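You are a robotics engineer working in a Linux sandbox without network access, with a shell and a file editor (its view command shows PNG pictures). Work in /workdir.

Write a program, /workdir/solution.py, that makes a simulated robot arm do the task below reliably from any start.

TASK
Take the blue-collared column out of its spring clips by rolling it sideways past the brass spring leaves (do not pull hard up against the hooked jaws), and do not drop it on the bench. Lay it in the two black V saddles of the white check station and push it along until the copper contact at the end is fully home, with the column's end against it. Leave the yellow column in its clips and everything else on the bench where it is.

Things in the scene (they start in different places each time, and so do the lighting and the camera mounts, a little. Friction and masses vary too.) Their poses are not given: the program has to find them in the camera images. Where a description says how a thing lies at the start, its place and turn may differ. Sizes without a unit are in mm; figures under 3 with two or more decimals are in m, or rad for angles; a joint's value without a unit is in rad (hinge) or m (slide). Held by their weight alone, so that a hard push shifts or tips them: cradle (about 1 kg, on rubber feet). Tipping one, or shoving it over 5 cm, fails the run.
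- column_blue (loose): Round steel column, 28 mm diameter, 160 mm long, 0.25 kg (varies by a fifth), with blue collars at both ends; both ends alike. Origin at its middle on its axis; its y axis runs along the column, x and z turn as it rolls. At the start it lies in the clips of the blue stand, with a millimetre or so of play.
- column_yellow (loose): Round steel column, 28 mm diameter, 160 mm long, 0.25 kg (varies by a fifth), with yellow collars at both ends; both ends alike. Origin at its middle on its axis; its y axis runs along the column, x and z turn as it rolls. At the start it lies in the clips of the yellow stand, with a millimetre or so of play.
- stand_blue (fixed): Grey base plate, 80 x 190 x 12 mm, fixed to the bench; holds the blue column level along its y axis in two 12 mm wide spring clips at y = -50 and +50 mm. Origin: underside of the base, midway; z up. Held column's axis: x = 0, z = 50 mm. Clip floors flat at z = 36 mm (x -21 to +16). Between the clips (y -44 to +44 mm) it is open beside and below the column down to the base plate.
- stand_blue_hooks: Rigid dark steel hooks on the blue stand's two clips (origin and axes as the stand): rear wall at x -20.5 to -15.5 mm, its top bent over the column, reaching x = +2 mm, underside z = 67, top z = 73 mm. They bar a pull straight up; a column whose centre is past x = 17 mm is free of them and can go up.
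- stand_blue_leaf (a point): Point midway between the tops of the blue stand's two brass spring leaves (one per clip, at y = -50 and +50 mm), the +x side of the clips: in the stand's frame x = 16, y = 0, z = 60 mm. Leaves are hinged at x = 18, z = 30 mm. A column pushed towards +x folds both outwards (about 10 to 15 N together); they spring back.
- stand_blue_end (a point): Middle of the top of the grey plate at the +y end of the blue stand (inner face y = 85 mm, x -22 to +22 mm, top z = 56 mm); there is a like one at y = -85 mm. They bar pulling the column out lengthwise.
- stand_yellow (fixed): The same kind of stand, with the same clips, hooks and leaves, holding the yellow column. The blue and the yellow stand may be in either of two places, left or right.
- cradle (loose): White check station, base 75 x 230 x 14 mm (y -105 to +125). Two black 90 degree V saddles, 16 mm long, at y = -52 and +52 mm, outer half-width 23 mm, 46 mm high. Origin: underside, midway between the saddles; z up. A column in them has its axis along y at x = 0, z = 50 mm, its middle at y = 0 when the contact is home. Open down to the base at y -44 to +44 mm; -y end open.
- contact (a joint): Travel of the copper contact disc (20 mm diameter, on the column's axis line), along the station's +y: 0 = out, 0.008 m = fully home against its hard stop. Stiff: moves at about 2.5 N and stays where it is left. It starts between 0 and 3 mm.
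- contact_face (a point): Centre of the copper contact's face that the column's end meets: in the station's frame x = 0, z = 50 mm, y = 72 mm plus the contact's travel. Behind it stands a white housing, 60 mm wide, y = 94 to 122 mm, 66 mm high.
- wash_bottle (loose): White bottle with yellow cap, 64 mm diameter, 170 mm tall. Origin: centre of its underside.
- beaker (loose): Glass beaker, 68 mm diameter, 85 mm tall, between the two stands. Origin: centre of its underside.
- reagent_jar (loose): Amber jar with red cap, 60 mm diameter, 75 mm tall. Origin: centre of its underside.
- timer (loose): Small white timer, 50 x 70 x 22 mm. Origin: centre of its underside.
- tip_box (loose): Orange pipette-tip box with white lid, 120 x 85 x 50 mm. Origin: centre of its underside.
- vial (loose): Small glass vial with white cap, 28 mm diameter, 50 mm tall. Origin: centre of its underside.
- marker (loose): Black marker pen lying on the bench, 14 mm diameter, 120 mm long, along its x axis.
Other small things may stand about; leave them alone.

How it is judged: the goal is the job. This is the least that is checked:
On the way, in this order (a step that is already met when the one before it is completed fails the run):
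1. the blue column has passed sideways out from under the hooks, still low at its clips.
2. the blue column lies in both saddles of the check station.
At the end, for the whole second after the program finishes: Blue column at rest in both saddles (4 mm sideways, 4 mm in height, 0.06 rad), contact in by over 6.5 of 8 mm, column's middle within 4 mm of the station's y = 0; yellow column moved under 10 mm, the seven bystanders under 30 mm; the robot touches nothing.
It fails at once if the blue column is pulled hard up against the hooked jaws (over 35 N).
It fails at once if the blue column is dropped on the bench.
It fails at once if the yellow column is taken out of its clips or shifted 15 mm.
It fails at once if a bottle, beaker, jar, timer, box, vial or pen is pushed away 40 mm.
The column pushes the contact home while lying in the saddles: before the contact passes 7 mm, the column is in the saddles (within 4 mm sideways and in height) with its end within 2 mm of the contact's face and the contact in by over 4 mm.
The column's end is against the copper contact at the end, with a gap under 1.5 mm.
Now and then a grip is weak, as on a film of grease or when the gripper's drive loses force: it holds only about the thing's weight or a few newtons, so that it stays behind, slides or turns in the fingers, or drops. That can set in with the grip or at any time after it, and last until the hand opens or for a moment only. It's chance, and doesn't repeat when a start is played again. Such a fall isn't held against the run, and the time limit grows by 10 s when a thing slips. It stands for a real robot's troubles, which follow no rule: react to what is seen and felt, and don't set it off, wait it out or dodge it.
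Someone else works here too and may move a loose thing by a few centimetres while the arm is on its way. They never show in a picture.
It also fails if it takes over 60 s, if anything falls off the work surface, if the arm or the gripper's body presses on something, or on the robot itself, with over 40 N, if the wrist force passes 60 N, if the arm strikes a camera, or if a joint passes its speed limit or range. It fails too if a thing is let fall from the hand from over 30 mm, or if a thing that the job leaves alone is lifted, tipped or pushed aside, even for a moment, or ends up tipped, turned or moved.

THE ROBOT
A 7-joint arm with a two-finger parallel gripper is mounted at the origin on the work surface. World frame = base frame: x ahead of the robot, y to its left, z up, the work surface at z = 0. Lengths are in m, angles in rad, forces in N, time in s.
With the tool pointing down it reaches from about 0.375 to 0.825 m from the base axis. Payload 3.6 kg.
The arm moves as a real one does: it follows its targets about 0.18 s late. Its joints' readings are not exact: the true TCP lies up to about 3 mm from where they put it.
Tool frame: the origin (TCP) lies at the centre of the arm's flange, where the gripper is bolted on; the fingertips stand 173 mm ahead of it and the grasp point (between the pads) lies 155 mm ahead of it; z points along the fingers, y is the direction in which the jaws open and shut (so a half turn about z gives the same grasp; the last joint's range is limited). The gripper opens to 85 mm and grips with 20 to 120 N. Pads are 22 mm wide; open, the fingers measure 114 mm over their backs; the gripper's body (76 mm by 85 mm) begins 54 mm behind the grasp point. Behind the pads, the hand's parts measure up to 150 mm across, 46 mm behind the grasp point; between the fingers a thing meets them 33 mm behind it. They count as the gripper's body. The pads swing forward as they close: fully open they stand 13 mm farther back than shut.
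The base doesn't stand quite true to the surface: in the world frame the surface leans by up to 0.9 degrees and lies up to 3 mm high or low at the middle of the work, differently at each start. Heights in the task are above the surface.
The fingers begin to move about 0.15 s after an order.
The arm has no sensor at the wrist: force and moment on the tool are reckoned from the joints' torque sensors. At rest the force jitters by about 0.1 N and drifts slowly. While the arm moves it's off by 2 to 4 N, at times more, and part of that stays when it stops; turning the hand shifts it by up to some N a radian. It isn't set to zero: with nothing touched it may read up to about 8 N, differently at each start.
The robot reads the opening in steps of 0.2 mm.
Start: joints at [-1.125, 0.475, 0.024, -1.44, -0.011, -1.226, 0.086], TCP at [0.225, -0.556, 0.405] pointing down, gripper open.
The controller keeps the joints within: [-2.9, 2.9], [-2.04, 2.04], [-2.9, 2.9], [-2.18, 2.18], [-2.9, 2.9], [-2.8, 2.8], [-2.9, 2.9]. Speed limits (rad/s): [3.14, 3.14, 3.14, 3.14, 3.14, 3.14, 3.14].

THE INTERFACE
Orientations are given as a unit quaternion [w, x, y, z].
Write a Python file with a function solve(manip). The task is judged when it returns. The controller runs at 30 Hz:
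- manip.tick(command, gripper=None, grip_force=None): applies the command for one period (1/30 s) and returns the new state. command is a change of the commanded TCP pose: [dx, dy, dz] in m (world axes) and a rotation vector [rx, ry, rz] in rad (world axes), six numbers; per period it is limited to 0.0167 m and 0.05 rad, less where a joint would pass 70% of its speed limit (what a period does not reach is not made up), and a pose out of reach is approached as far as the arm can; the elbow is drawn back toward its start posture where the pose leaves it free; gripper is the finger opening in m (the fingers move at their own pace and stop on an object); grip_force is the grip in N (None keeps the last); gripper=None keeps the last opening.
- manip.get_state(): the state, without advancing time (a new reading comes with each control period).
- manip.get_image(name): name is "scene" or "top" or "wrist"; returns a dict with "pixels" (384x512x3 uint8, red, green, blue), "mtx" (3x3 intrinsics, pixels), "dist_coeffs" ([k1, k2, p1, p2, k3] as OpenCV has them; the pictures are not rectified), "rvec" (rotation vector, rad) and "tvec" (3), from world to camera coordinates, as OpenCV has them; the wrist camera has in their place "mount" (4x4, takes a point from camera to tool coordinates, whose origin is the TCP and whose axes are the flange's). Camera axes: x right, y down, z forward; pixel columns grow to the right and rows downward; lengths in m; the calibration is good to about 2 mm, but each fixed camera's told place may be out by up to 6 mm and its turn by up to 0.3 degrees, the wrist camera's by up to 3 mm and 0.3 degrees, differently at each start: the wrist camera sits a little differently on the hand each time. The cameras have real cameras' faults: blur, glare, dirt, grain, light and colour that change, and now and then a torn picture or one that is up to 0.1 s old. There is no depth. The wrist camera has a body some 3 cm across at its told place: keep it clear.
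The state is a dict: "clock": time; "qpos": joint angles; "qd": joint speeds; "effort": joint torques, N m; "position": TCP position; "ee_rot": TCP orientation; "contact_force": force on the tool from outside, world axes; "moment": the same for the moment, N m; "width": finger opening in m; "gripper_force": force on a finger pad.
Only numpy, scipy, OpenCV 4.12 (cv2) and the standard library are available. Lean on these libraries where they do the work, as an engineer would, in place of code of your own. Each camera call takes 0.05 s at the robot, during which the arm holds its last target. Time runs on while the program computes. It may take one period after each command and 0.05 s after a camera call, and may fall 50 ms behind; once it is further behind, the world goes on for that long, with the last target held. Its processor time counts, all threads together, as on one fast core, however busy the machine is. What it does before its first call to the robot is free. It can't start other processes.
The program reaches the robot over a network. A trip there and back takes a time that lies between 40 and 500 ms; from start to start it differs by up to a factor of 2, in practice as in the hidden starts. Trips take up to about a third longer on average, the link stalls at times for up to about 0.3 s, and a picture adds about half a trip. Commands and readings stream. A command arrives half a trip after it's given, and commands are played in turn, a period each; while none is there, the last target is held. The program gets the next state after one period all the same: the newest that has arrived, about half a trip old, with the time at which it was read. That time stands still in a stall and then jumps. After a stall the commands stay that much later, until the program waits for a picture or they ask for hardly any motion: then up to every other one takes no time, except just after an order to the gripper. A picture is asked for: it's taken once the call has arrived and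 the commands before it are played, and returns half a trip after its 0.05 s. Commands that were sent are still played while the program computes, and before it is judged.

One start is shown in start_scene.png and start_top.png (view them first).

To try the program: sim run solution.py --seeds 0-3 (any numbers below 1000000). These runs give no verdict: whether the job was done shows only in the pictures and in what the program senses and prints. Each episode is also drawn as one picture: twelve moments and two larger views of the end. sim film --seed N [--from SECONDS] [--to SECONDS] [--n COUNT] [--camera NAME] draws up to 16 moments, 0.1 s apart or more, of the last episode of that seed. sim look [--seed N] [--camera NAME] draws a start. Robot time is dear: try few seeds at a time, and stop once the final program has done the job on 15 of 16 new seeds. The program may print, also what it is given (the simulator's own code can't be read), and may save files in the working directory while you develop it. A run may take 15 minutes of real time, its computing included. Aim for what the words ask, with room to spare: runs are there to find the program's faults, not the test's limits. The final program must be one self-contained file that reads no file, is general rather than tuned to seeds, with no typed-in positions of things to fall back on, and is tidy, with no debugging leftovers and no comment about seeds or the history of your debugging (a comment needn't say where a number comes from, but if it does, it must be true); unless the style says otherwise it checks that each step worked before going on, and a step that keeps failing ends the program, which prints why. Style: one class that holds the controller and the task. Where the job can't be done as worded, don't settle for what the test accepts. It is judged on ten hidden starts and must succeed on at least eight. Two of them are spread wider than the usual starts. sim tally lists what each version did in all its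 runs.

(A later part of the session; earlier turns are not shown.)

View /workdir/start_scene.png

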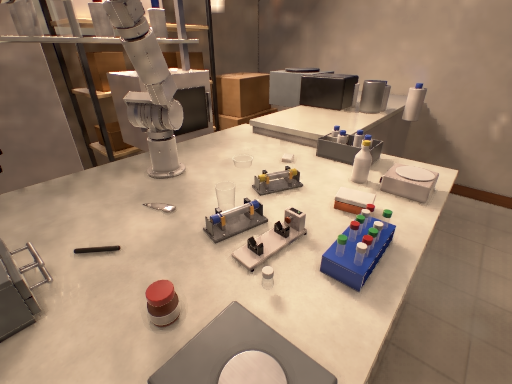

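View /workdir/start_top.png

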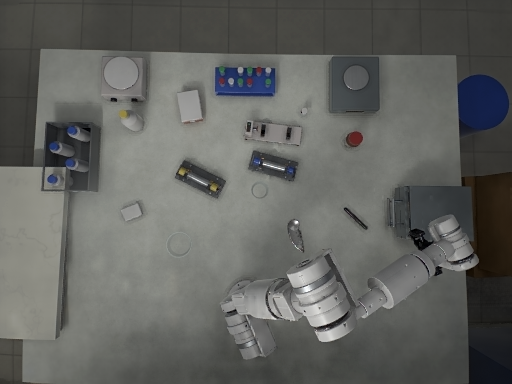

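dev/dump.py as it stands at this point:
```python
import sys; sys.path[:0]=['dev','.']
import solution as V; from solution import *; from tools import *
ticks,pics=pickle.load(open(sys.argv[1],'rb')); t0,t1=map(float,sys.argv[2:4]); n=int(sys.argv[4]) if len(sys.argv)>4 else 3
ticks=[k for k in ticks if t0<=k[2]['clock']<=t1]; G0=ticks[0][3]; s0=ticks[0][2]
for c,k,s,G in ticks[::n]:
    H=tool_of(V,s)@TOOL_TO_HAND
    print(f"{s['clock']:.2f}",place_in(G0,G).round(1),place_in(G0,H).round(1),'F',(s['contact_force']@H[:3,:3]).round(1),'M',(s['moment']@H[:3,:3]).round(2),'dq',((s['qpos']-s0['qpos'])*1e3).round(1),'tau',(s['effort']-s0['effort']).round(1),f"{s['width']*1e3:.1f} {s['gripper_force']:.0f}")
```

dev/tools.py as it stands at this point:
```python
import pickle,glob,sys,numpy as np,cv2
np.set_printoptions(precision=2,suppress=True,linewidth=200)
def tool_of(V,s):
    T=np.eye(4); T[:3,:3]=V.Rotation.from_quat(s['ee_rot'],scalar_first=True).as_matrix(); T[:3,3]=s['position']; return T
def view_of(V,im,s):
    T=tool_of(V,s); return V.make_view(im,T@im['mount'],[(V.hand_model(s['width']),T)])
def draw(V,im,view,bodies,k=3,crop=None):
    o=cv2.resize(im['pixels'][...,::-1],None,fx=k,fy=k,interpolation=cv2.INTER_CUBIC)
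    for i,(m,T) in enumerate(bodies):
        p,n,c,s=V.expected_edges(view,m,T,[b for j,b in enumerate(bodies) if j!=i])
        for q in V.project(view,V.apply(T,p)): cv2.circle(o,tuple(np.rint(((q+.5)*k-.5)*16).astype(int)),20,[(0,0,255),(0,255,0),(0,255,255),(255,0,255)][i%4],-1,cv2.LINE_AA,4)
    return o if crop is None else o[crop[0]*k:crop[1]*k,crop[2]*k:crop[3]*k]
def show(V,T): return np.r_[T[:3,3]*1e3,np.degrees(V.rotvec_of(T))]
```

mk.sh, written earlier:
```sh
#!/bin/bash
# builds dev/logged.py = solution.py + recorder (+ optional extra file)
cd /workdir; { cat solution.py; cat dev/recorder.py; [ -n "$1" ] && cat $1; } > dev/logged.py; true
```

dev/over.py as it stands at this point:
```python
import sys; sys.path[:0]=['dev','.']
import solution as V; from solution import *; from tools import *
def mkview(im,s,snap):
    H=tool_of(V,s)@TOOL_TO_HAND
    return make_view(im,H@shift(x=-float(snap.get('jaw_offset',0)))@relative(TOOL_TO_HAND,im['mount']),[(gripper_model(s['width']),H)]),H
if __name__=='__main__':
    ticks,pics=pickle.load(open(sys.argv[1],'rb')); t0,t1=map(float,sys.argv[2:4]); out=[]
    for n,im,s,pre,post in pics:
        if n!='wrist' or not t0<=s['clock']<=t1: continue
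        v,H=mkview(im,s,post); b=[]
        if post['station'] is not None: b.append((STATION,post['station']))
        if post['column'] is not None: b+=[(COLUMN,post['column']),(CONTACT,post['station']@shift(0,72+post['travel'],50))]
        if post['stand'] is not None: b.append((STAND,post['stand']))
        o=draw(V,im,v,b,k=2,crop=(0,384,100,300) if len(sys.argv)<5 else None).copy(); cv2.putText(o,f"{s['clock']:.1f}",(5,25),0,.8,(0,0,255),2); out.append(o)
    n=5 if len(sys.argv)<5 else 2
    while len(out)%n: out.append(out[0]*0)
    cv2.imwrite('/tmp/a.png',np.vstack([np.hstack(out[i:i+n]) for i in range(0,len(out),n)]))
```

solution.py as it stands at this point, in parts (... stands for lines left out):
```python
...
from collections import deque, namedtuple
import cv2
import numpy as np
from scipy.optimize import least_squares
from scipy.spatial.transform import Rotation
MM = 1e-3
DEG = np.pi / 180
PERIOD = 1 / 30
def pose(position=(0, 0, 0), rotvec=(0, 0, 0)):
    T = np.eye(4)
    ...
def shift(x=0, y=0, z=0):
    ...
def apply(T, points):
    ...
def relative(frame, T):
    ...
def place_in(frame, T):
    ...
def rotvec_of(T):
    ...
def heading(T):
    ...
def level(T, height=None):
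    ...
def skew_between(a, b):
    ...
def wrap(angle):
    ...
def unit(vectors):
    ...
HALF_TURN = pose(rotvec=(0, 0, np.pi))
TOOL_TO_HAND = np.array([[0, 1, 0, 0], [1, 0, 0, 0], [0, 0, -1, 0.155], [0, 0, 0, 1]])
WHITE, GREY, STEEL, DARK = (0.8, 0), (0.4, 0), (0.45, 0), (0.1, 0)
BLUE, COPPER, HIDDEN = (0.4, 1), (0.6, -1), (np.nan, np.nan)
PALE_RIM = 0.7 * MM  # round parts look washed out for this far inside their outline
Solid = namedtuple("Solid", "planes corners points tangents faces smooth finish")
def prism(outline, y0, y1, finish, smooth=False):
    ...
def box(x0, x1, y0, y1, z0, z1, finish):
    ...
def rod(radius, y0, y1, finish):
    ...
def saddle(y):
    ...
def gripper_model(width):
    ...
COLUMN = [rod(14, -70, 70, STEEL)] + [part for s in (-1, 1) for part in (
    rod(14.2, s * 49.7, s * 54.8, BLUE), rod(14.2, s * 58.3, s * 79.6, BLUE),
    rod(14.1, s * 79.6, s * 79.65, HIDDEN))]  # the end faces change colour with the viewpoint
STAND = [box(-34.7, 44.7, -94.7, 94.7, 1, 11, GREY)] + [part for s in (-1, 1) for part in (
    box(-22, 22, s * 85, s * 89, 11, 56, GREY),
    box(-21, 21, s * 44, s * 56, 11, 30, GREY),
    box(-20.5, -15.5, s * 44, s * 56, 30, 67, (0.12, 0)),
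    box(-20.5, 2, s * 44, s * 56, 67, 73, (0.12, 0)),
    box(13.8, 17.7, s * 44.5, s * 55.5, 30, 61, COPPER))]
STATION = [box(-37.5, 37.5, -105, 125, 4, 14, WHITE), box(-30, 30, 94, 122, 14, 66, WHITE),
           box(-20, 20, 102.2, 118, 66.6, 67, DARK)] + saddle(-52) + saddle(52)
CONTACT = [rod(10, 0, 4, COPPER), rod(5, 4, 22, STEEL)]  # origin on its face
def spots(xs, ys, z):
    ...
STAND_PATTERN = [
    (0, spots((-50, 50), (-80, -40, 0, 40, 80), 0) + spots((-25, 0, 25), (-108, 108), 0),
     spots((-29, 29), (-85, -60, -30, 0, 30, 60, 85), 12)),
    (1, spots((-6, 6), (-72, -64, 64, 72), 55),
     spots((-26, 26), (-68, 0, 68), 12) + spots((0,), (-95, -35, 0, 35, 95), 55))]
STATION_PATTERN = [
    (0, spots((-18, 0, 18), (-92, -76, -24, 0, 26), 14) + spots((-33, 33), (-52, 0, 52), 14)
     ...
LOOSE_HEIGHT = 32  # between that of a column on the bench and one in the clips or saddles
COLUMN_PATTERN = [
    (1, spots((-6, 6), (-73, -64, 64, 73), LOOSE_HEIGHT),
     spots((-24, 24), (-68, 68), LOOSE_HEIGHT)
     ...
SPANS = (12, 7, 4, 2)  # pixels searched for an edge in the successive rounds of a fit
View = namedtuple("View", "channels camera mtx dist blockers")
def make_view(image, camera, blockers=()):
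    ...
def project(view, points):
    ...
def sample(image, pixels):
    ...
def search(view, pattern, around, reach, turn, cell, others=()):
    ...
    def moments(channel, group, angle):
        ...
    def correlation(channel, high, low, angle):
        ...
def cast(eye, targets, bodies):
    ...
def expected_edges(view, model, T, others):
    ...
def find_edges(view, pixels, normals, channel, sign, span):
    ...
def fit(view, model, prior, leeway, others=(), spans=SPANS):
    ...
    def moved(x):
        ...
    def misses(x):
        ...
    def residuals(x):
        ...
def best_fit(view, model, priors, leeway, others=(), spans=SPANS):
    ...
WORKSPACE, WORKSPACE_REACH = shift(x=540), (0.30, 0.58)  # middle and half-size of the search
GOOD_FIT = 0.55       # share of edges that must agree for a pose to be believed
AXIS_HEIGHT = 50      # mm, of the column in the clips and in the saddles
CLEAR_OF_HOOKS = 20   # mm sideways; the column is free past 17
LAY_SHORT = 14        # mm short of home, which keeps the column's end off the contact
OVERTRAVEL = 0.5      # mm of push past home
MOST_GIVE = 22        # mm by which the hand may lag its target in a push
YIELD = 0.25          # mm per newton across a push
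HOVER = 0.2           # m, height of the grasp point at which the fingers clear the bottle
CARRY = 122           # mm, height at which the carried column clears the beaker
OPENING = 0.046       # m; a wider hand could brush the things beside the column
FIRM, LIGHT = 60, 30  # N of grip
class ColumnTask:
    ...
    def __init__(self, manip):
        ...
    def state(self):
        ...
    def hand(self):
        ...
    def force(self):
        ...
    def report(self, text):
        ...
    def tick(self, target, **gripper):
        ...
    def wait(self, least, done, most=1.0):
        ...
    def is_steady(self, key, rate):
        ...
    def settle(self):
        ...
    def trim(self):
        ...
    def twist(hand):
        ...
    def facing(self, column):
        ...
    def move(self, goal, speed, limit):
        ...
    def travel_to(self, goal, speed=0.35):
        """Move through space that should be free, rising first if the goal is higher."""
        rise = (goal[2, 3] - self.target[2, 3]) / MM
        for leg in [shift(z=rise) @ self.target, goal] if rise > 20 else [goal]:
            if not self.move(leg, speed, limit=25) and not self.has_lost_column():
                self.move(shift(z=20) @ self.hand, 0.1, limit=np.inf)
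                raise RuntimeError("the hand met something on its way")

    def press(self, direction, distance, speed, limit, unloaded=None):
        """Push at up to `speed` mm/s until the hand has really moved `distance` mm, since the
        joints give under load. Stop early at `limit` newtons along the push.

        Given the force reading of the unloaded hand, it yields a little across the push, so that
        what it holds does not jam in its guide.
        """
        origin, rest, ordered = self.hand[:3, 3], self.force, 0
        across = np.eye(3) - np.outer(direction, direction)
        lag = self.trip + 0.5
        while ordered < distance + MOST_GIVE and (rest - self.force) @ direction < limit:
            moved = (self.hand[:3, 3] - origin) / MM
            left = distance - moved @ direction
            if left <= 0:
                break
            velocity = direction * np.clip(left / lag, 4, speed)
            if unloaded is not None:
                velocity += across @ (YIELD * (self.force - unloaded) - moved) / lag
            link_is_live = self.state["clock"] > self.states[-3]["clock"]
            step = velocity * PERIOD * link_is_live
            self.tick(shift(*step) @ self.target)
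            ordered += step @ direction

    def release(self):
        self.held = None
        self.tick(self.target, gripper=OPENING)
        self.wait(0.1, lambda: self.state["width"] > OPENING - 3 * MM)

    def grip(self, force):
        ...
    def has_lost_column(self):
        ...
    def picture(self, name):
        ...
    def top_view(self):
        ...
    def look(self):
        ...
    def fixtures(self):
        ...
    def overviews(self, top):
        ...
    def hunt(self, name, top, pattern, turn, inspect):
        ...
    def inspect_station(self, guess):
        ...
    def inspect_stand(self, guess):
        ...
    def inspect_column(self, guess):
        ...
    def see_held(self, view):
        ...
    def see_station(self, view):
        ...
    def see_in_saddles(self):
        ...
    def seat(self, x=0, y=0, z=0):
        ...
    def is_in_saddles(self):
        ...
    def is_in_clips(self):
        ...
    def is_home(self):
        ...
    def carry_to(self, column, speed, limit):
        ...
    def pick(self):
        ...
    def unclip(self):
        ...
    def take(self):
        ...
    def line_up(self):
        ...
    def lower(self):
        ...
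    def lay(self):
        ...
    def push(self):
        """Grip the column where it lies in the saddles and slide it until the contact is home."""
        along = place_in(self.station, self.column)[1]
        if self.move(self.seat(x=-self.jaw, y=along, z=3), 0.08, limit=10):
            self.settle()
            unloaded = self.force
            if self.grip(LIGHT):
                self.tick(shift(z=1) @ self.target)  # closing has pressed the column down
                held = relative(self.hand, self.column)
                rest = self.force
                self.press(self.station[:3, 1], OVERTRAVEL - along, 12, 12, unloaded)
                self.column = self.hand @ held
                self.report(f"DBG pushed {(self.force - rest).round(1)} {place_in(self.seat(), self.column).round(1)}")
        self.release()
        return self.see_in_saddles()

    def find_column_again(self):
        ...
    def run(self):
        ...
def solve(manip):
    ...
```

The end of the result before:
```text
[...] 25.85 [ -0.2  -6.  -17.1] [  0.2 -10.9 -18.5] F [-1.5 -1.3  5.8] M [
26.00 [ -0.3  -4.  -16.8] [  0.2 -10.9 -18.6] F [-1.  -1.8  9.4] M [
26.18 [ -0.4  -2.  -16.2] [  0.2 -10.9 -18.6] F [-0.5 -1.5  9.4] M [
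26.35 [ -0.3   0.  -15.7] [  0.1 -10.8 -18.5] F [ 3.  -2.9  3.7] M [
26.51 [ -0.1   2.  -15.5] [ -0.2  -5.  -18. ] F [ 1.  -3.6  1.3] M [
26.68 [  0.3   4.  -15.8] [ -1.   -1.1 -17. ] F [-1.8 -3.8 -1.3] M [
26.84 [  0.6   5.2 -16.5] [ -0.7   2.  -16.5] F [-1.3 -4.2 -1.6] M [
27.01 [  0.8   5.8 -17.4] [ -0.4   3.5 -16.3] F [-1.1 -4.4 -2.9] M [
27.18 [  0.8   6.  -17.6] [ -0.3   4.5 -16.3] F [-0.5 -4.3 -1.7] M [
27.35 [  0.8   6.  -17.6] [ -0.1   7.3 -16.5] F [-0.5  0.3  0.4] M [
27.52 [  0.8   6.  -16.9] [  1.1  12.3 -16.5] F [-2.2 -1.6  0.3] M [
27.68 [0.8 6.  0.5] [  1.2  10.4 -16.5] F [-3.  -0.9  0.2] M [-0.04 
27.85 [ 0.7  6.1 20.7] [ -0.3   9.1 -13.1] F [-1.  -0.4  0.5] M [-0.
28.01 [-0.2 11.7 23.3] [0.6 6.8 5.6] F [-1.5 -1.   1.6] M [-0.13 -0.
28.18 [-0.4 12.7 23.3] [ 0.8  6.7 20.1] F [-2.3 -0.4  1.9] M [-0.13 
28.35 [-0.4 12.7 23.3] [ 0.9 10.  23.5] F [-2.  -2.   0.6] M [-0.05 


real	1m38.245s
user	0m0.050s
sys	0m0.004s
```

```bash
cd /workdir; python3 - <<'E'
s=open('solution.py').read()
def rep(a,b):
    global s
    assert s.count(a)==1,a
    s=s.replace(a,b)
a=s.index("    def press("); b=s.index("    def release(")
s=s[:a]+'''    def press(self, direction, distance, speed, limit, unloaded=None):
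        """Push at up to `speed` mm/s until the hand has really moved `distance` mm, since the
        joints give under load. Stop early at `limit` newtons along the push.

        Given the force reading of the unloaded hand, it yields across the push so that the column
        does not jam in the saddles, but not so far up that it leaves them.
        """
        start, origin, rest = self.target, self.hand[:3, 3], self.force
        across = np.eye(3) - np.outer(direction, direction)
        ahead, aside, lag = 0, np.zeros(3), self.trip + 0.5
        while ahead < distance + MOST_GIVE and (rest - self.force) @ direction < limit:
            moved = (self.hand[:3, 3] - origin) / MM
            left = distance - moved @ direction
            if left <= 0:
                break
            link_is_live = self.state["clock"] > self.states[-3]["clock"]
            period = PERIOD if link_is_live else 0
            ahead += np.clip(left / lag, 4, speed) * period
            if unloaded is not None:
                aside += across @ (YIELD * (self.force - unloaded) - moved) / lag * period
                aside = np.clip(aside, (-4, -4, 0), (4, 4, 0.8))
            self.tick(shift(*direction * ahead + aside) @ start)

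'''+s[b:]
rep("                self.tick(shift(z=1) @ self.target)  # closing has pressed the column down\n","")
open('solution.py','w').write(s)
E
cat > dev/inject.py <<'E'

import zlib as _z
_S={'done':False}
def HOOK(r,c,k):
    t=r.task
    if 'mode' not in _S: _S['mode']=MODES[_z.crc32(r.pics[0][1]['rvec'].tobytes())%len(MODES)]; print('INJECT',_S['mode'])
    if _S.get('close'):
        _S['close']-=1
        if _S['close']==0 and t.held is not None: k=dict(k,gripper=0.0)
    if _S['done'] or t.held is None: return c,k
    kind,val=_S['mode']; p=place_in(t.stand,t.hand); q=place_in(t.station,t.hand)
    d0,d1=np.hypot(*p[:2]),np.hypot(*q[:2])
    if (kind=='carry' and p[2]>100 and d0/(d0+d1)>val) or (kind=='lift' and p[2]>val):
        _S['done']=True; _S['close']=5; k=dict(k,gripper=0.034); t.report(f'INJECT drop at stand {p.round()} station {q.round()}')
    return c,k
MODES=[('carry',.3),('carry',.55),('carry',.8),('carry',.95),('lift',56),('lift',85)]
E
dev/mk.sh dev/inject.py; time sim run dev/logged.py --seeds 200-205 > /tmp/o.txt; grep -vE "station fit|stand fit|grip 0|lower" /tmp/o.txt
```

```text
seed 200: ran (43.22 s, 1.24 s of it while the program computed)
  peaks (forces smoothed over 0.04 s; joint_speed as a share of its limit): {'wrist_N': 13.98, 'joint_speed': 0.25}
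  printed:
    INJECT ('carry', 0.55)
      9.1 s  DBG pick fit 0.74 [ 0.6 -0.3 50.1] err [-0.3  0.1 -0.4]
     11.9 s  DBG held fit 0.79 [-0.6  0.3  0.6] [ 0.1 -0.  -0.2] w 0.0263 59.0
     13.8 s  DBG held fit 0.78 [-0.9  0.4  0.4] [ 0.2 -0.  -0.3] w 0.0263 60.1
     13.8 s  DBG unclip [22.3  3.5 51.2] [-8.8  5.1 11.6]
     16.8 s  INJECT drop at stand [ 194. -123.  129.] station [-153.  106.  125.]
     18.2 s  the column is not where it should be: looking for it
     20.0 s  DBG column fit 0.79 [502. 146.  15.] [  1.  -0. -13.]
     21.8 s  DBG column fit 0.80 [502. 148.  15.] [  1.  -0. -13.]
     23.2 s  DBG pick fit 0.76 [ 176.  -189.8   19.2] err [0.2 0.6 0.2]
     26.4 s  DBG held fit 0.74 [-0.6 -1.  -7.8] [-0.   0.   0.1] w 0.0278 5.9
     29.8 s  DBG held fit 0.90 [-0.3 -0.5 -8. ] [ 0.1  0.  -0. ] w 0.0260 59.4
     30.8 s  DBG held fit 0.88 [-0.4 -0.5 -8.3] [0.1 0.  0. ] w 0.0260 59.4
     35.4 s  DBG seat fit 0.85 0.75 [ -0.1 -14.   50. ] travel 0.4
     39.9 s  DBG pushed [-2.9 -5.  -0.2] [0.1 0.6 0.1]
     41.8 s  DBG seat fit 0.78 0.76 [-0.   0.2 49.9] travel 7.8
     41.8 s  done: the contact is in by 7.8 mm
    /workdir/data/run_21629905.pkl trip 0.05
seed 201: ran (44.2 s, 1.62 s of it while the program computed)
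  peaks (forces smoothed over 0.04 s; joint_speed as a share of its limit): {'wrist_N': 25.24, 'joint_speed': 0.32}
  printed:
    INJECT ('carry', 0.8)
     12.8 s  DBG pick fit 0.74 [-0.4 -4.5 46.8] err [0.1 0.2 0.1]
     15.7 s  DBG held fit 0.78 [-0.5 -0.4  0.9] [ 0.1  0.  -0.1] w 0.0263 58.8
     17.7 s  DBG held fit 0.82 [-0.7 -0.3  1. ] [ 0.1  0.  -0.2] w 0.0263 59.7
     17.7 s  DBG unclip [24.9 -4.1 47.7] [-10.3  -1.6  11.4]
     20.0 s  INJECT drop at stand [139. -36. 122.] station [-26.  22. 125.]
     21.0 s  the column is not where it should be: looking for it
     23.1 s  DBG column fit 0.90 [644.  95.  58.] [10.  1. 11.]
     24.3 s  DBG column fit 0.89 [644.  95.  59.] [10.  1. 11.]
     25.7 s  DBG pick fit 0.87 [167.7 -45.4  60.2] err [0.5 0.2 0.3]
     28.6 s  DBG held fit 0.79 [-0.6 -3.6  1.4] [ 0.1 -0.1 -0.2] w 0.0265 58.9
     30.8 s  DBG held fit 0.83 [-0.2 -3.2  2.5] [ 0.3 -0.1 -0.3] w 0.0265 59.1
     32.0 s  DBG held fit 0.84 [-0.2 -3.1  2.6] [ 0.4 -0.1 -0.2] w 0.0265 59.1
     36.5 s  DBG seat fit 0.82 0.56 [ -0.1 -14.3  50. ] travel 0.1
     41.2 s  DBG pushed [  2.6 -11.    5.1] [-0.2  0.6 -0. ]
     42.7 s  DBG seat fit 0.77 0.74 [-0.1  0.2 50. ] travel 7.7
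     42.7 s  done: the contact is in by 7.7 mm
    /workdir/data/run_21629778.pkl trip 0.072
seed 202: ran (40.31 s, 1.07 s of it while the program computed)
  peaks (forces smoothed over 0.04 s; joint_speed as a share of its limit): {'wrist_N': 25.71, 'joint_speed': 0.33}
  printed:
    INJECT ('carry', 0.8)
      8.5 s  DBG pick fit 0.78 [ 0.1 -1.1 49.3] err [-0.3 -0.  -0.3]
     11.6 s  DBG held fit 0.71 [-1.3 -0.7  0.4] [-0.   0.1 -0.1] w 0.0263 59.0
     13.6 s  DBG held fit 0.76 [-1.7 -0.6  0.5] [ 0.1  0.1 -0.2] w 0.0263 60.1
     13.6 s  DBG unclip [22.3 -1.3 49.5] [-12.4  -1.4  13.7]
     16.4 s  INJECT drop at stand [ 149. -176.  123.] station [-36.  34. 122.]
     17.6 s  the column is not where it should be: looking for it
     19.4 s  DBG column fit 0.91 [680. -33.  56.] [ 10.  -1. -11.]
     20.7 s  DBG column fit 0.90 [680. -32.  57.] [ 10.  -1. -12.]
     22.2 s  DBG pick fit 0.86 [ 172.9 -216.    62.3] err [0.  1.4 0.1]
     25.2 s  DBG held fit 0.77 [-1.  -0.4  0.9] [0.1 0.1 0.3] w 0.0263 58.8
     27.6 s  DBG held fit 0.76 [-0.8 -0.2  1.3] [0.2 0.1 0.3] w 0.0263 59.2
     28.8 s  DBG held fit 0.76 [-0.9 -0.2  1.2] [0.3 0.1 0.3] w 0.0263 59.2
     33.3 s  DBG seat fit 0.80 0.83 [ -0.1 -14.5  50. ] travel 2.1
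     36.9 s  DBG pushed [ 0.2 -7.2 -4.4] [-0.1  0.5  0.2]
     38.8 s  DBG seat fit 0.77 0.76 [-0.1  0.2 49.9] travel 7.9
     38.8 s  done: the contact is in by 7.9 mm
    /workdir/data/run_21628213.pkl trip 0.067
seed 203: stopped at 43.27 s: the force at the wrist passed 60 N (43.27 s, 1.99 s of it while the program computed)
  peaks (forces smoothed over 0.04 s; joint_speed as a share of its limit): {'wrist_N': 61.37, 'joint_speed': 0.32}; upsets: ['cradle was moved 23 mm at 3.3 s']
  printed:
    INJECT ('lift', 85)
      9.7 s  DBG pick fit 0.84 [ 0.6 -0.7 50.7] err [-1.2 -0.4 -0.5]
     12.8 s  DBG held fit 0.78 [ 0.8 -0.3  0.5] [ 0.1 -0.1 -0.4] w 0.0265 59.0
     14.7 s  DBG held fit 0.72 [ 0.1 -0.4 -0. ] [ 0.2 -0.1 -0.4] w 0.0265 60.2
     14.7 s  DBG unclip [22.   1.3 51.1] [-10.3   5.1   9.7]
     15.9 s  INJECT drop at stand [27. -2. 86.] station [-261.  225.   84.]
     17.2 s  the column is not where it should be: looking for it
     19.1 s  DBG column fit 0.20 [509. 178.  45.] [ -6.   5. -85.]
     21.7 s  DBG column fit 0.14 [527. 147.  34.] [-13.  10. -71.]
     22.7 s  DBG column fit 0.18 [534. 134.  34.] [-17.  10. -59.]
     23.9 s  DBG column fit 0.22 [540. 113.  30.] [-16.   7. -44.]
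     25.3 s  DBG column fit 0.36 [553. 103.  24.] [-12.   3. -33.]
     26.9 s  DBG column fit 0.20 [567. 235.   7.] [ 9.  2. 18.]
     37.7 s  DBG column fit 0.80 [626. 223.  12.] [  0.  -0. -31.]
     39.0 s  DBG column fit 0.70 [627. 225.  15.] [  2.  -1. -31.]
     39.8 s  DBG column fit 0.72 [626. 224.  13.] [  1.  -0. -31.]
     41.7 s  DBG pick fit 0.71 [267.4  -7.4  19.9] err [-0.7 -0.1 -0.3]
    /workdir/data/run_21628777.pkl trip 0.061
seed 204: ran (40.43 s, 1.16 s of it while the program computed)
  peaks (forces smoothed over 0.04 s; joint_speed as a share of its limit): {'wrist_N': 15.27, 'joint_speed': 0.33}
  printed:
    INJECT ('carry', 0.8)
      8.6 s  DBG pick fit 0.74 [ 0.8 -0.  50.1] err [-0.3 -0.3 -0.4]
     11.5 s  DBG held fit 0.73 [-0.5  0.1  0. ] [ 0.1 -0.1 -0.3] w 0.0278 7.3
     13.4 s  DBG held fit 0.82 [-0.6 -0.6 -0.1] [ 0.2 -0.1 -0.2] w 0.0263 59.1
     13.4 s  DBG unclip [22.6  0.5 50.1] [-10.9   1.8   7.9]
     16.3 s  INJECT drop at stand [ 171. -187.  127.] station [-26.  57. 125.]
     17.2 s  the column is not where it should be: looking for it
     19.1 s  DBG column fit 0.90 [658. -52.  61.] [10.  0.  1.]
     20.4 s  DBG column fit 0.85 [658. -51.  62.] [10.  0.  1.]
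     21.8 s  DBG pick fit 0.81 [ 204.5 -233.2   64.9] err [0.3 0.  0.2]
     24.6 s  DBG held fit 0.70 [-0.9 -2.   0.7] [ 0.1 -0.   0.2] w 0.0278 6.1
     26.8 s  DBG held fit 0.87 [-0.3 -1.3  0.5] [ 0.2 -0.   0.4] w 0.0263 59.1
     28.0 s  DBG held fit 0.86 [-0.4 -1.4  0.1] [ 0.3 -0.   0.4] w 0.0263 59.1
     32.5 s  DBG seat fit 0.81 0.69 [ -0.1 -14.6  50. ] travel 1.5
     37.4 s  DBG pushed [  0.3 -12.1   9.1] [-0.1  0.4 -0.1]
     39.0 s  DBG seat fit 0.76 0.78 [-0.1  0.2 49.7] travel 7.7
     39.0 s  done: the contact is in by 7.7 mm
    /workdir/data/run_21640686.pkl trip 0.067
seed 205: ran (35.69 s, 1.17 s of it while the program computed)
  peaks (forces smoothed over 0.04 s; joint_speed as a share of its limit): {'wrist_N': 26.31, 'joint_speed': 0.19}; upsets: ['cradle was moved 21 mm at 2.8 s']
  printed:
    INJECT ('lift', 56)
      8.4 s  DBG pick fit 0.76 [ 0.6  2.  50.2] err [-0.4 -0.2 -0.4]
     11.1 s  DBG held fit 0.81 [-0.8 -0.2 -0. ] [ 0.1 -0.1 -0.2] w 0.0263 58.9
     13.0 s  DBG held fit 0.83 [-0.8 -0.1 -0.2] [ 0.2 -0.1 -0.1] w 0.0263 59.9
     13.0 s  DBG unclip [22.5  3.3 49.8] [-10.    4.1   9.9]
     13.7 s  INJECT drop at stand [22.  2. 57.] station [-167.  118.   58.]
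     16.3 s  DBG held fit 0.83 [-0.8  0.1 -1.5] [ 0.1 -0.1  0.1] w 0.0262 59.2
     17.6 s  DBG held fit 0.83 [-1.  -0.1 -2.4] [ 0.1 -0.1 -0. ] w 0.0262 59.2
     22.0 s  DBG seat fit 0.80 0.68 [ -0.3 -14.3  50. ] travel 0.7
     26.9 s  DBG pushed [-6.9 -1.1 -1. ] [0.2 0.7 0.3]
     28.9 s  DBG seat fit 0.46 0.08 [-0.1  2.  49.9] travel 10.1
     29.5 s  DBG seat fit 0.76 0.69 [-0.2 -6.7 49.9] travel 0.7
     32.6 s  DBG pushed [ 0.5 -3.8 -2. ] [-0.2  0.6 -0. ]
     34.2 s  DBG seat fit 0.73 0.80 [-0.   0.2 49.9] travel 7.8
     34.2 s  done: the contact is in by 7.8 mm
    /workdir/data/run_21640467.pkl trip 0.056
seed 200 drawn, picture: /workdir/pics/film_30_200.png
seed 201 drawn, picture: /workdir/pics/film_30_201.png
seed 202 drawn, picture: /workdir/pics/film_30_202.png
seed 203 drawn, picture: /workdir/pics/film_30_203.png
seed 204 drawn, picture: /workdir/pics/film_30_204.png
seed 205 drawn, picture: /workdir/pics/film_30_205.png
6 run

real	4m7.596s
user	0m0.040s
sys	0m0.008s
```

```bash
cd /workdir; sim film --seed 203 --from 15.5 --to 43.2 --n 16 --camera top; python3 dev/dump.py data/run_21628777.pkl 41.7 43.5 2 | cut -c1-100;  python3 dev/over.py data/run_21628777.pkl 19 49 full; python3 -c "
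import cv2
a=cv2.imread('/tmp/a.png'); h=768
t=[a[i*h:(i+1)*h,j*1024:(j+1)*1024] for i in range(a.shape[0]//h) for j in range(2)]
import numpy as np
t=[cv2.resize(x,None,fx=.5,fy=.5,interpolation=cv2.INTER_AREA) for x in t]
while len(t)%4:t.append(t[0]*0)
cv2.imwrite('/tmp/a.png',np.vstack([np.hstack(t[i:i+4]) for i in range(0,len(t),4)]))"; sed -n '/^seed 201: /,/pick fit/p' /tmp/o.txt
```

View /tmp/a.png

View /workdir/pics/film_30_203.png

```text
picture: /workdir/pics/part_2_203.png
41.76 [-0. -0.  0.] [-0.5  0.  -0.2] F [-0.8  3.2  1.6] M [-0.49  0.04 -0.31] dq [0. 0. 0. 0. 0. 0. 
41.82 [ 0.   0.  -0.4] [-0.4  0.1 -0.1] F [-0.8  3.2  1.7] M [-0.45  0.05 -0.29] dq [ 0.5  0.1 -0.8 
41.89 [ 0.   0.  -1.5] [-0.3  0.2  0. ] F [-0.5  3.   1.4] M [-0.45  0.06 -0.3 ] dq [ 0.8  0.2 -1.4 
41.95 [ 0.1  0.  -3.4] [-0.3  0.2 -0. ] F [-0.7  2.8  1.2] M [-0.42  0.02 -0.27] dq [ 1.2  0.4 -2.1 
42.02 [ 0.1  0.  -5.8] [-0.2  0.3 -0.4] F [-1.2  2.3  1.6] M [-0.34 -0.04 -0.22] dq [ 2.   1.1 -3.5 
42.09 [ 0.1  0.  -8.9] [-0.   0.5 -1.3] F [-1.5  2.   2.7] M [-0.29  0.01 -0.19] dq [ 3.   2.4 -5.2 
42.16 [  0.2   0.  -12.4] [ 0.3  0.9 -2.5] F [-0.6  2.8  1.9] M [-0.44  0.1  -0.28] dq [ 4.1  4.3 -7
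42.23 [  0.3   0.1 -16.4] [ 0.7  1.4 -4.2] F [0.7 3.3 2.8] M [-0.48  0.39 -0.34] dq [ 5.1  6.9 -8.9 
42.29 [  0.3   0.1 -20.7] [ 1.2  2.1 -6.2] F [0.8 4.6 0.5] M [-0.69  0.1  -0.44] dq [  6.1   9.9 -10
42.35 [  0.4   0.1 -25.4] [ 1.3  2.2 -9. ] F [-0.6  3.9  1.1] M [-0.58 -0.04 -0.38] dq [  7.1  13.1 
42.42 [  0.5   0.1 -30.3] [  1.    1.7 -13.4] F [-0.1  4.7 -0.4] M [-0.73 -0.04 -0.46] dq [  8.2  18
42.48 [  0.5   0.1 -35.4] [  0.8   1.4 -17.2] F [ 1.5  5.  -0.4] M [-0.78  0.22 -0.5 ] dq [  9.1  22
42.56 [  0.6   0.1 -40.6] [  0.7   1.2 -22.4] F [0.1 5.3 2.5] M [-0.81  0.28 -0.54] dq [ 10.2  28.2 
42.62 [  0.7   0.2 -45.9] [  0.6   1.  -26.6] F [ 0.3  4.7 -0.1] M [-0.72  0.06 -0.45] dq [ 11.1  33
42.69 [  0.8   0.2 -51.2] [  0.6   2.1 -31.3] F [-1.3  6.1  5.2] M [-0.06  0.31 -0.28] dq [ 12.7  39
42.76 [  0.9   0.2 -56.4] [ -1.    2.5 -37. ] F [2.7 4.8 1.5] M [-0.58  0.55 -0.46] dq [ 16.2  45.8 
42.83 [  0.9   0.2 -61.5] [ -2.4   3.  -42.7] F [0.1 3.8 1.3] M [-0.61  0.18 -0.4 ] dq [ 19.5  52.7 
42.89 [  1.    0.2 -66.4] [ -3.1   3.5 -48.1] F [-3.2  3.2  0.1] M [-0.4  -0.31 -0.25] dq [ 21.4  59
42.96 [  1.1   0.3 -71.1] [ -2.1   2.8 -53.3] F [-1.4  3.3  0.8] M [-0.5  -0.11 -0.31] dq [ 20.7  66
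43.02 [  1.2   0.3 -75.4] [ -1.3   2.9 -57.4] F [-1.2  4.8  5.2] M [-0.01  0.54 -0.18] dq [ 20.1  71
43.09 [  1.2   0.3 -79.4] [ -1.6   3.  -63. ] F [-0.3  3.8  1.3] M [-0.3   0.33 -0.27] dq [ 21.5  78
43.16 [  1.3   0.3 -82.9] [ -1.3   2.9 -65.6] F [-8.2  4.8 32.8] M [-0.79  0.46 -0.45] dq [ 21.9  82
seed 201: ran (44.2 s, 1.62 s of it while the program computed)
  peaks (forces smoothed over 0.04 s; joint_speed as a share of its limit): {'wrist_N': 25.24, 'joint_speed': 0.32}
  printed:
    INJECT ('carry', 0.8)
      4.3 s  DBG station fit 0.84
      6.5 s  DBG stand fit 0.59 0.55
      6.5 s  DBG stand fit 0.42 0.50
      7.1 s  DBG stand fit 0.58 0.55
      7.1 s  DBG stand fit 0.39 0.52
     11.2 s  DBG stand fit 0.59 0.77
     11.2 s  DBG stand fit 0.44 0.49
     12.8 s  DBG pick fit 0.74 [-0.4 -4.5 46.8] err [0.1 0.2 0.1]
```

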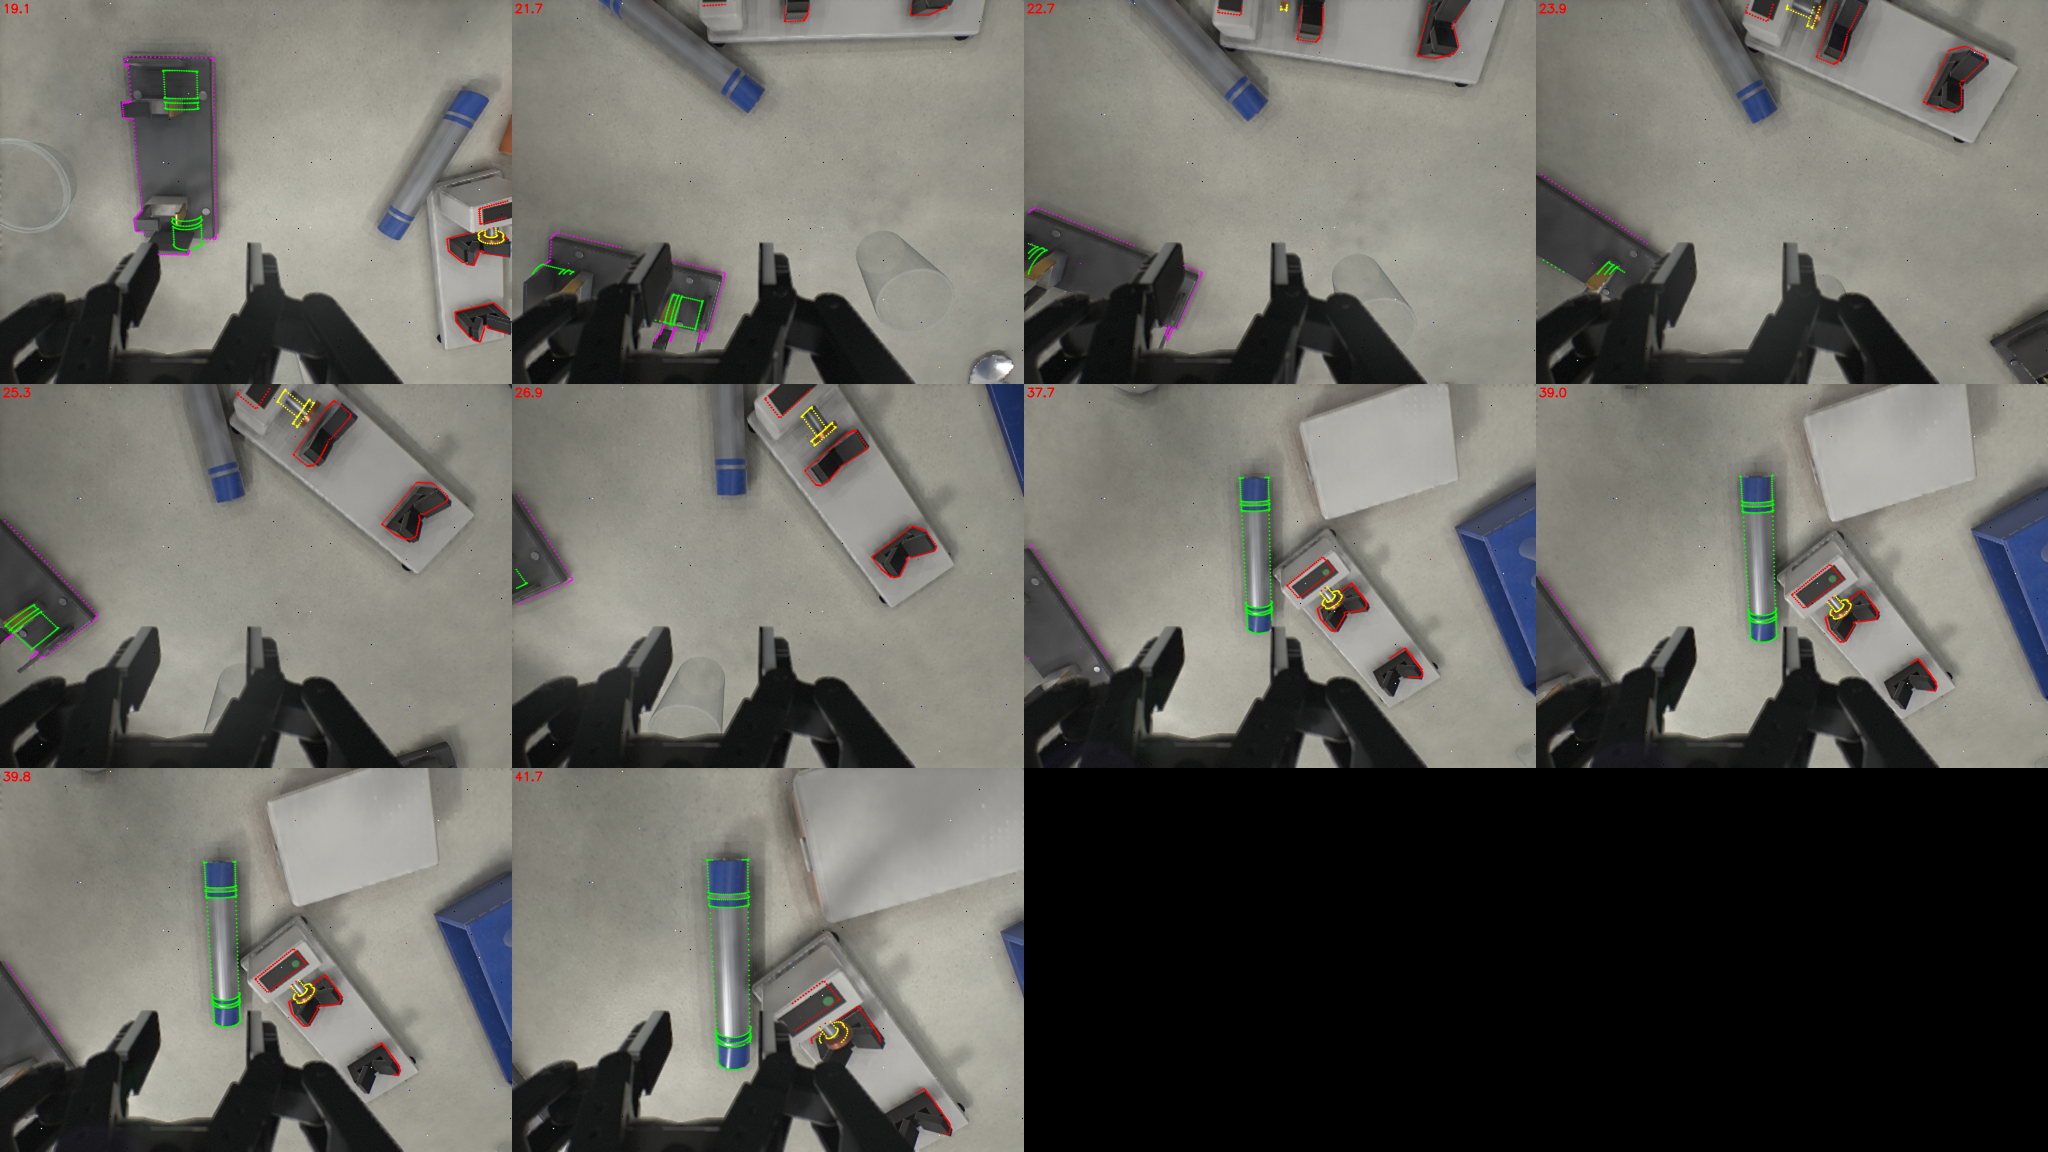

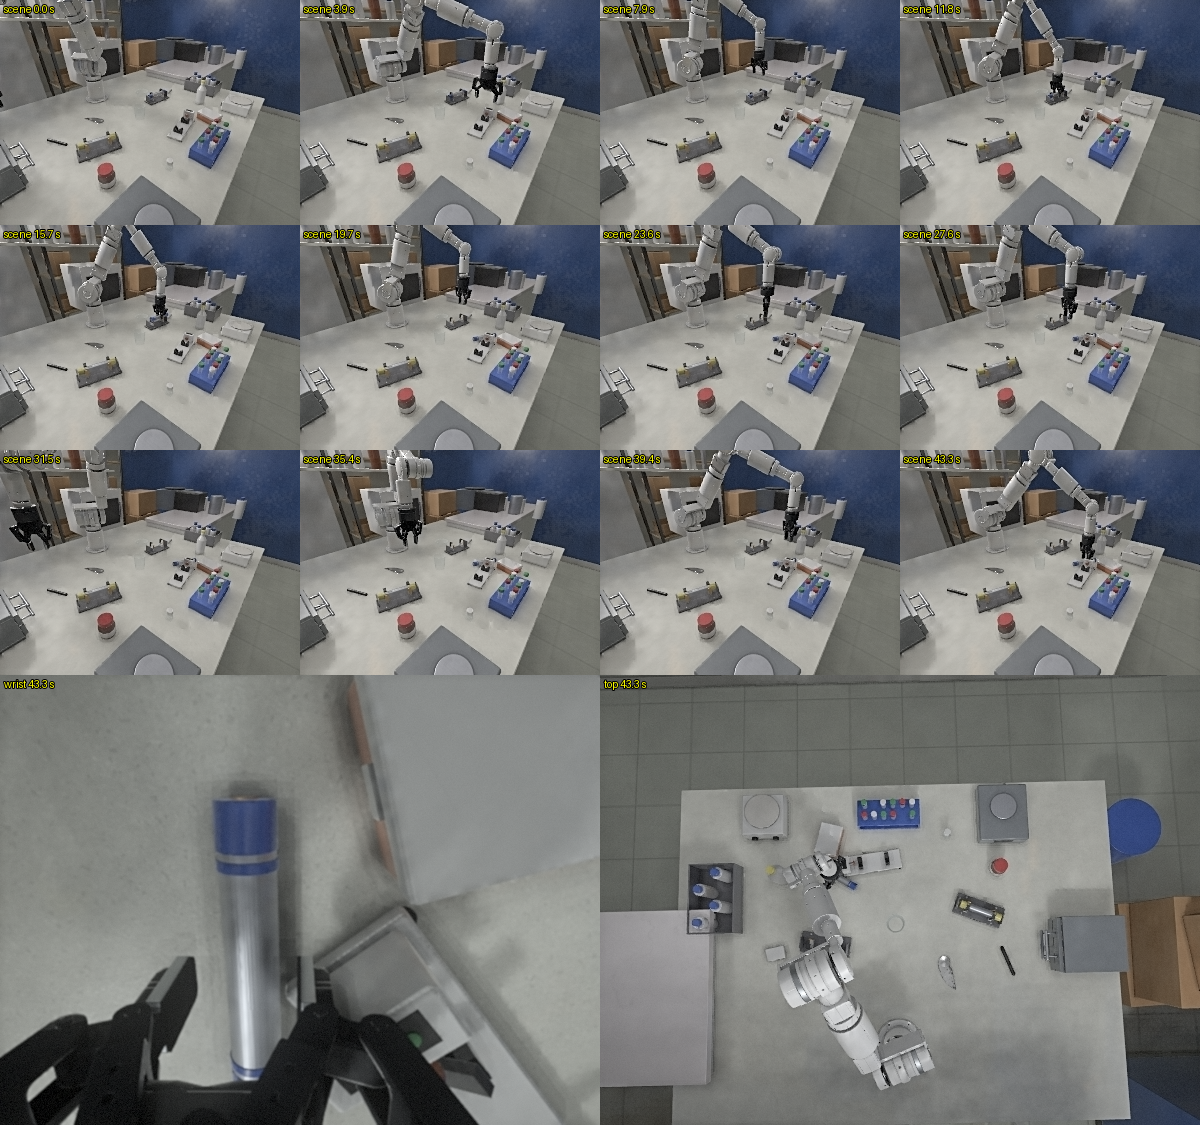

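```bash
cd /workdir; cat > dev/t5.py <<'E'
import sys; sys.path[:0]=['dev','.']
import solution as V; from solution import *; from tools import *; from over import mkview
ticks,pics=pickle.load(open('data/run_21629778.pkl','rb')); out=[]
S=[p[4]['stand'] for p in pics if p[4]['stand'] is not None][0]
for n,im,s,pre,post in pics[2:7]:
    v,H=mkview(im,s,post); print(s['clock'],show(V,H))
    near=search(v,STAND_PATTERN,level(S,0),(0.03, 0.03), 12 * DEG, 2 * MM)
    if not near: out.append(cv2.resize(im['pixels'][...,::-1],None,fx=3,fy=3)[:1020,420:960]); continue
    T,q=fit(v,STAND,near[0],(5,5,5,.5,.5,3),[(COLUMN,near[0]@shift(z=50))]); K,b=fit(v,COLUMN,T@shift(z=50),(1,4,.5,.1,.01,.5),[(STAND,T)]); print(show(V,near[0]),show(V,T),q,b)
    out.append(draw(V,im,v,[(STAND,T),(COLUMN,K)],crop=(0,340,140,320)))
cv2.imwrite('/tmp/a.png',np.hstack(out[:4]))
E
python3 dev/t5.py
```

View /tmp/a.png

```text
6.4833 [477.33 130.82 200.78   0.05  -0.16  -0.  ]
[477.83 122.83   0.     0.     0.     3.42] [473.96 129.73   1.71   0.36  -0.36   3.27] 0.5993975903614458 0.6444444444444445
7.0667 [477.46 130.84 199.99   0.04  -0.08  -0.  ]
[477.83 122.83   0.     0.     0.     3.42] [474.01 129.67   1.79   0.21  -0.36   3.24] 0.5891238670694864 0.6453488372093024
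9.4167 [560.43   0.78 320.01   0.04  -0.08   0.05]
[479.94 120.95   0.     0.     0.    -1.38] [480.87 128.78  15.44   0.65   0.17   3.12] 0.6372549019607843 0.7981651376146789
11.2 [481.66 121.58 199.85   0.02  -0.04  -0.04]
[477.83 122.83   0.     0.     0.     3.42] [473.94 129.49   1.61   0.22  -0.01   3.18] 0.5907692307692308 0.6043956043956044
12.825 [473.48 125.9  110.07   0.02  -0.04   2.8 ]
[477.35 130.82   0.     0.     0.     8.22] [473.83 128.8   -0.21  -0.57   0.15   3.62] 0.625 0.6170212765957447
```

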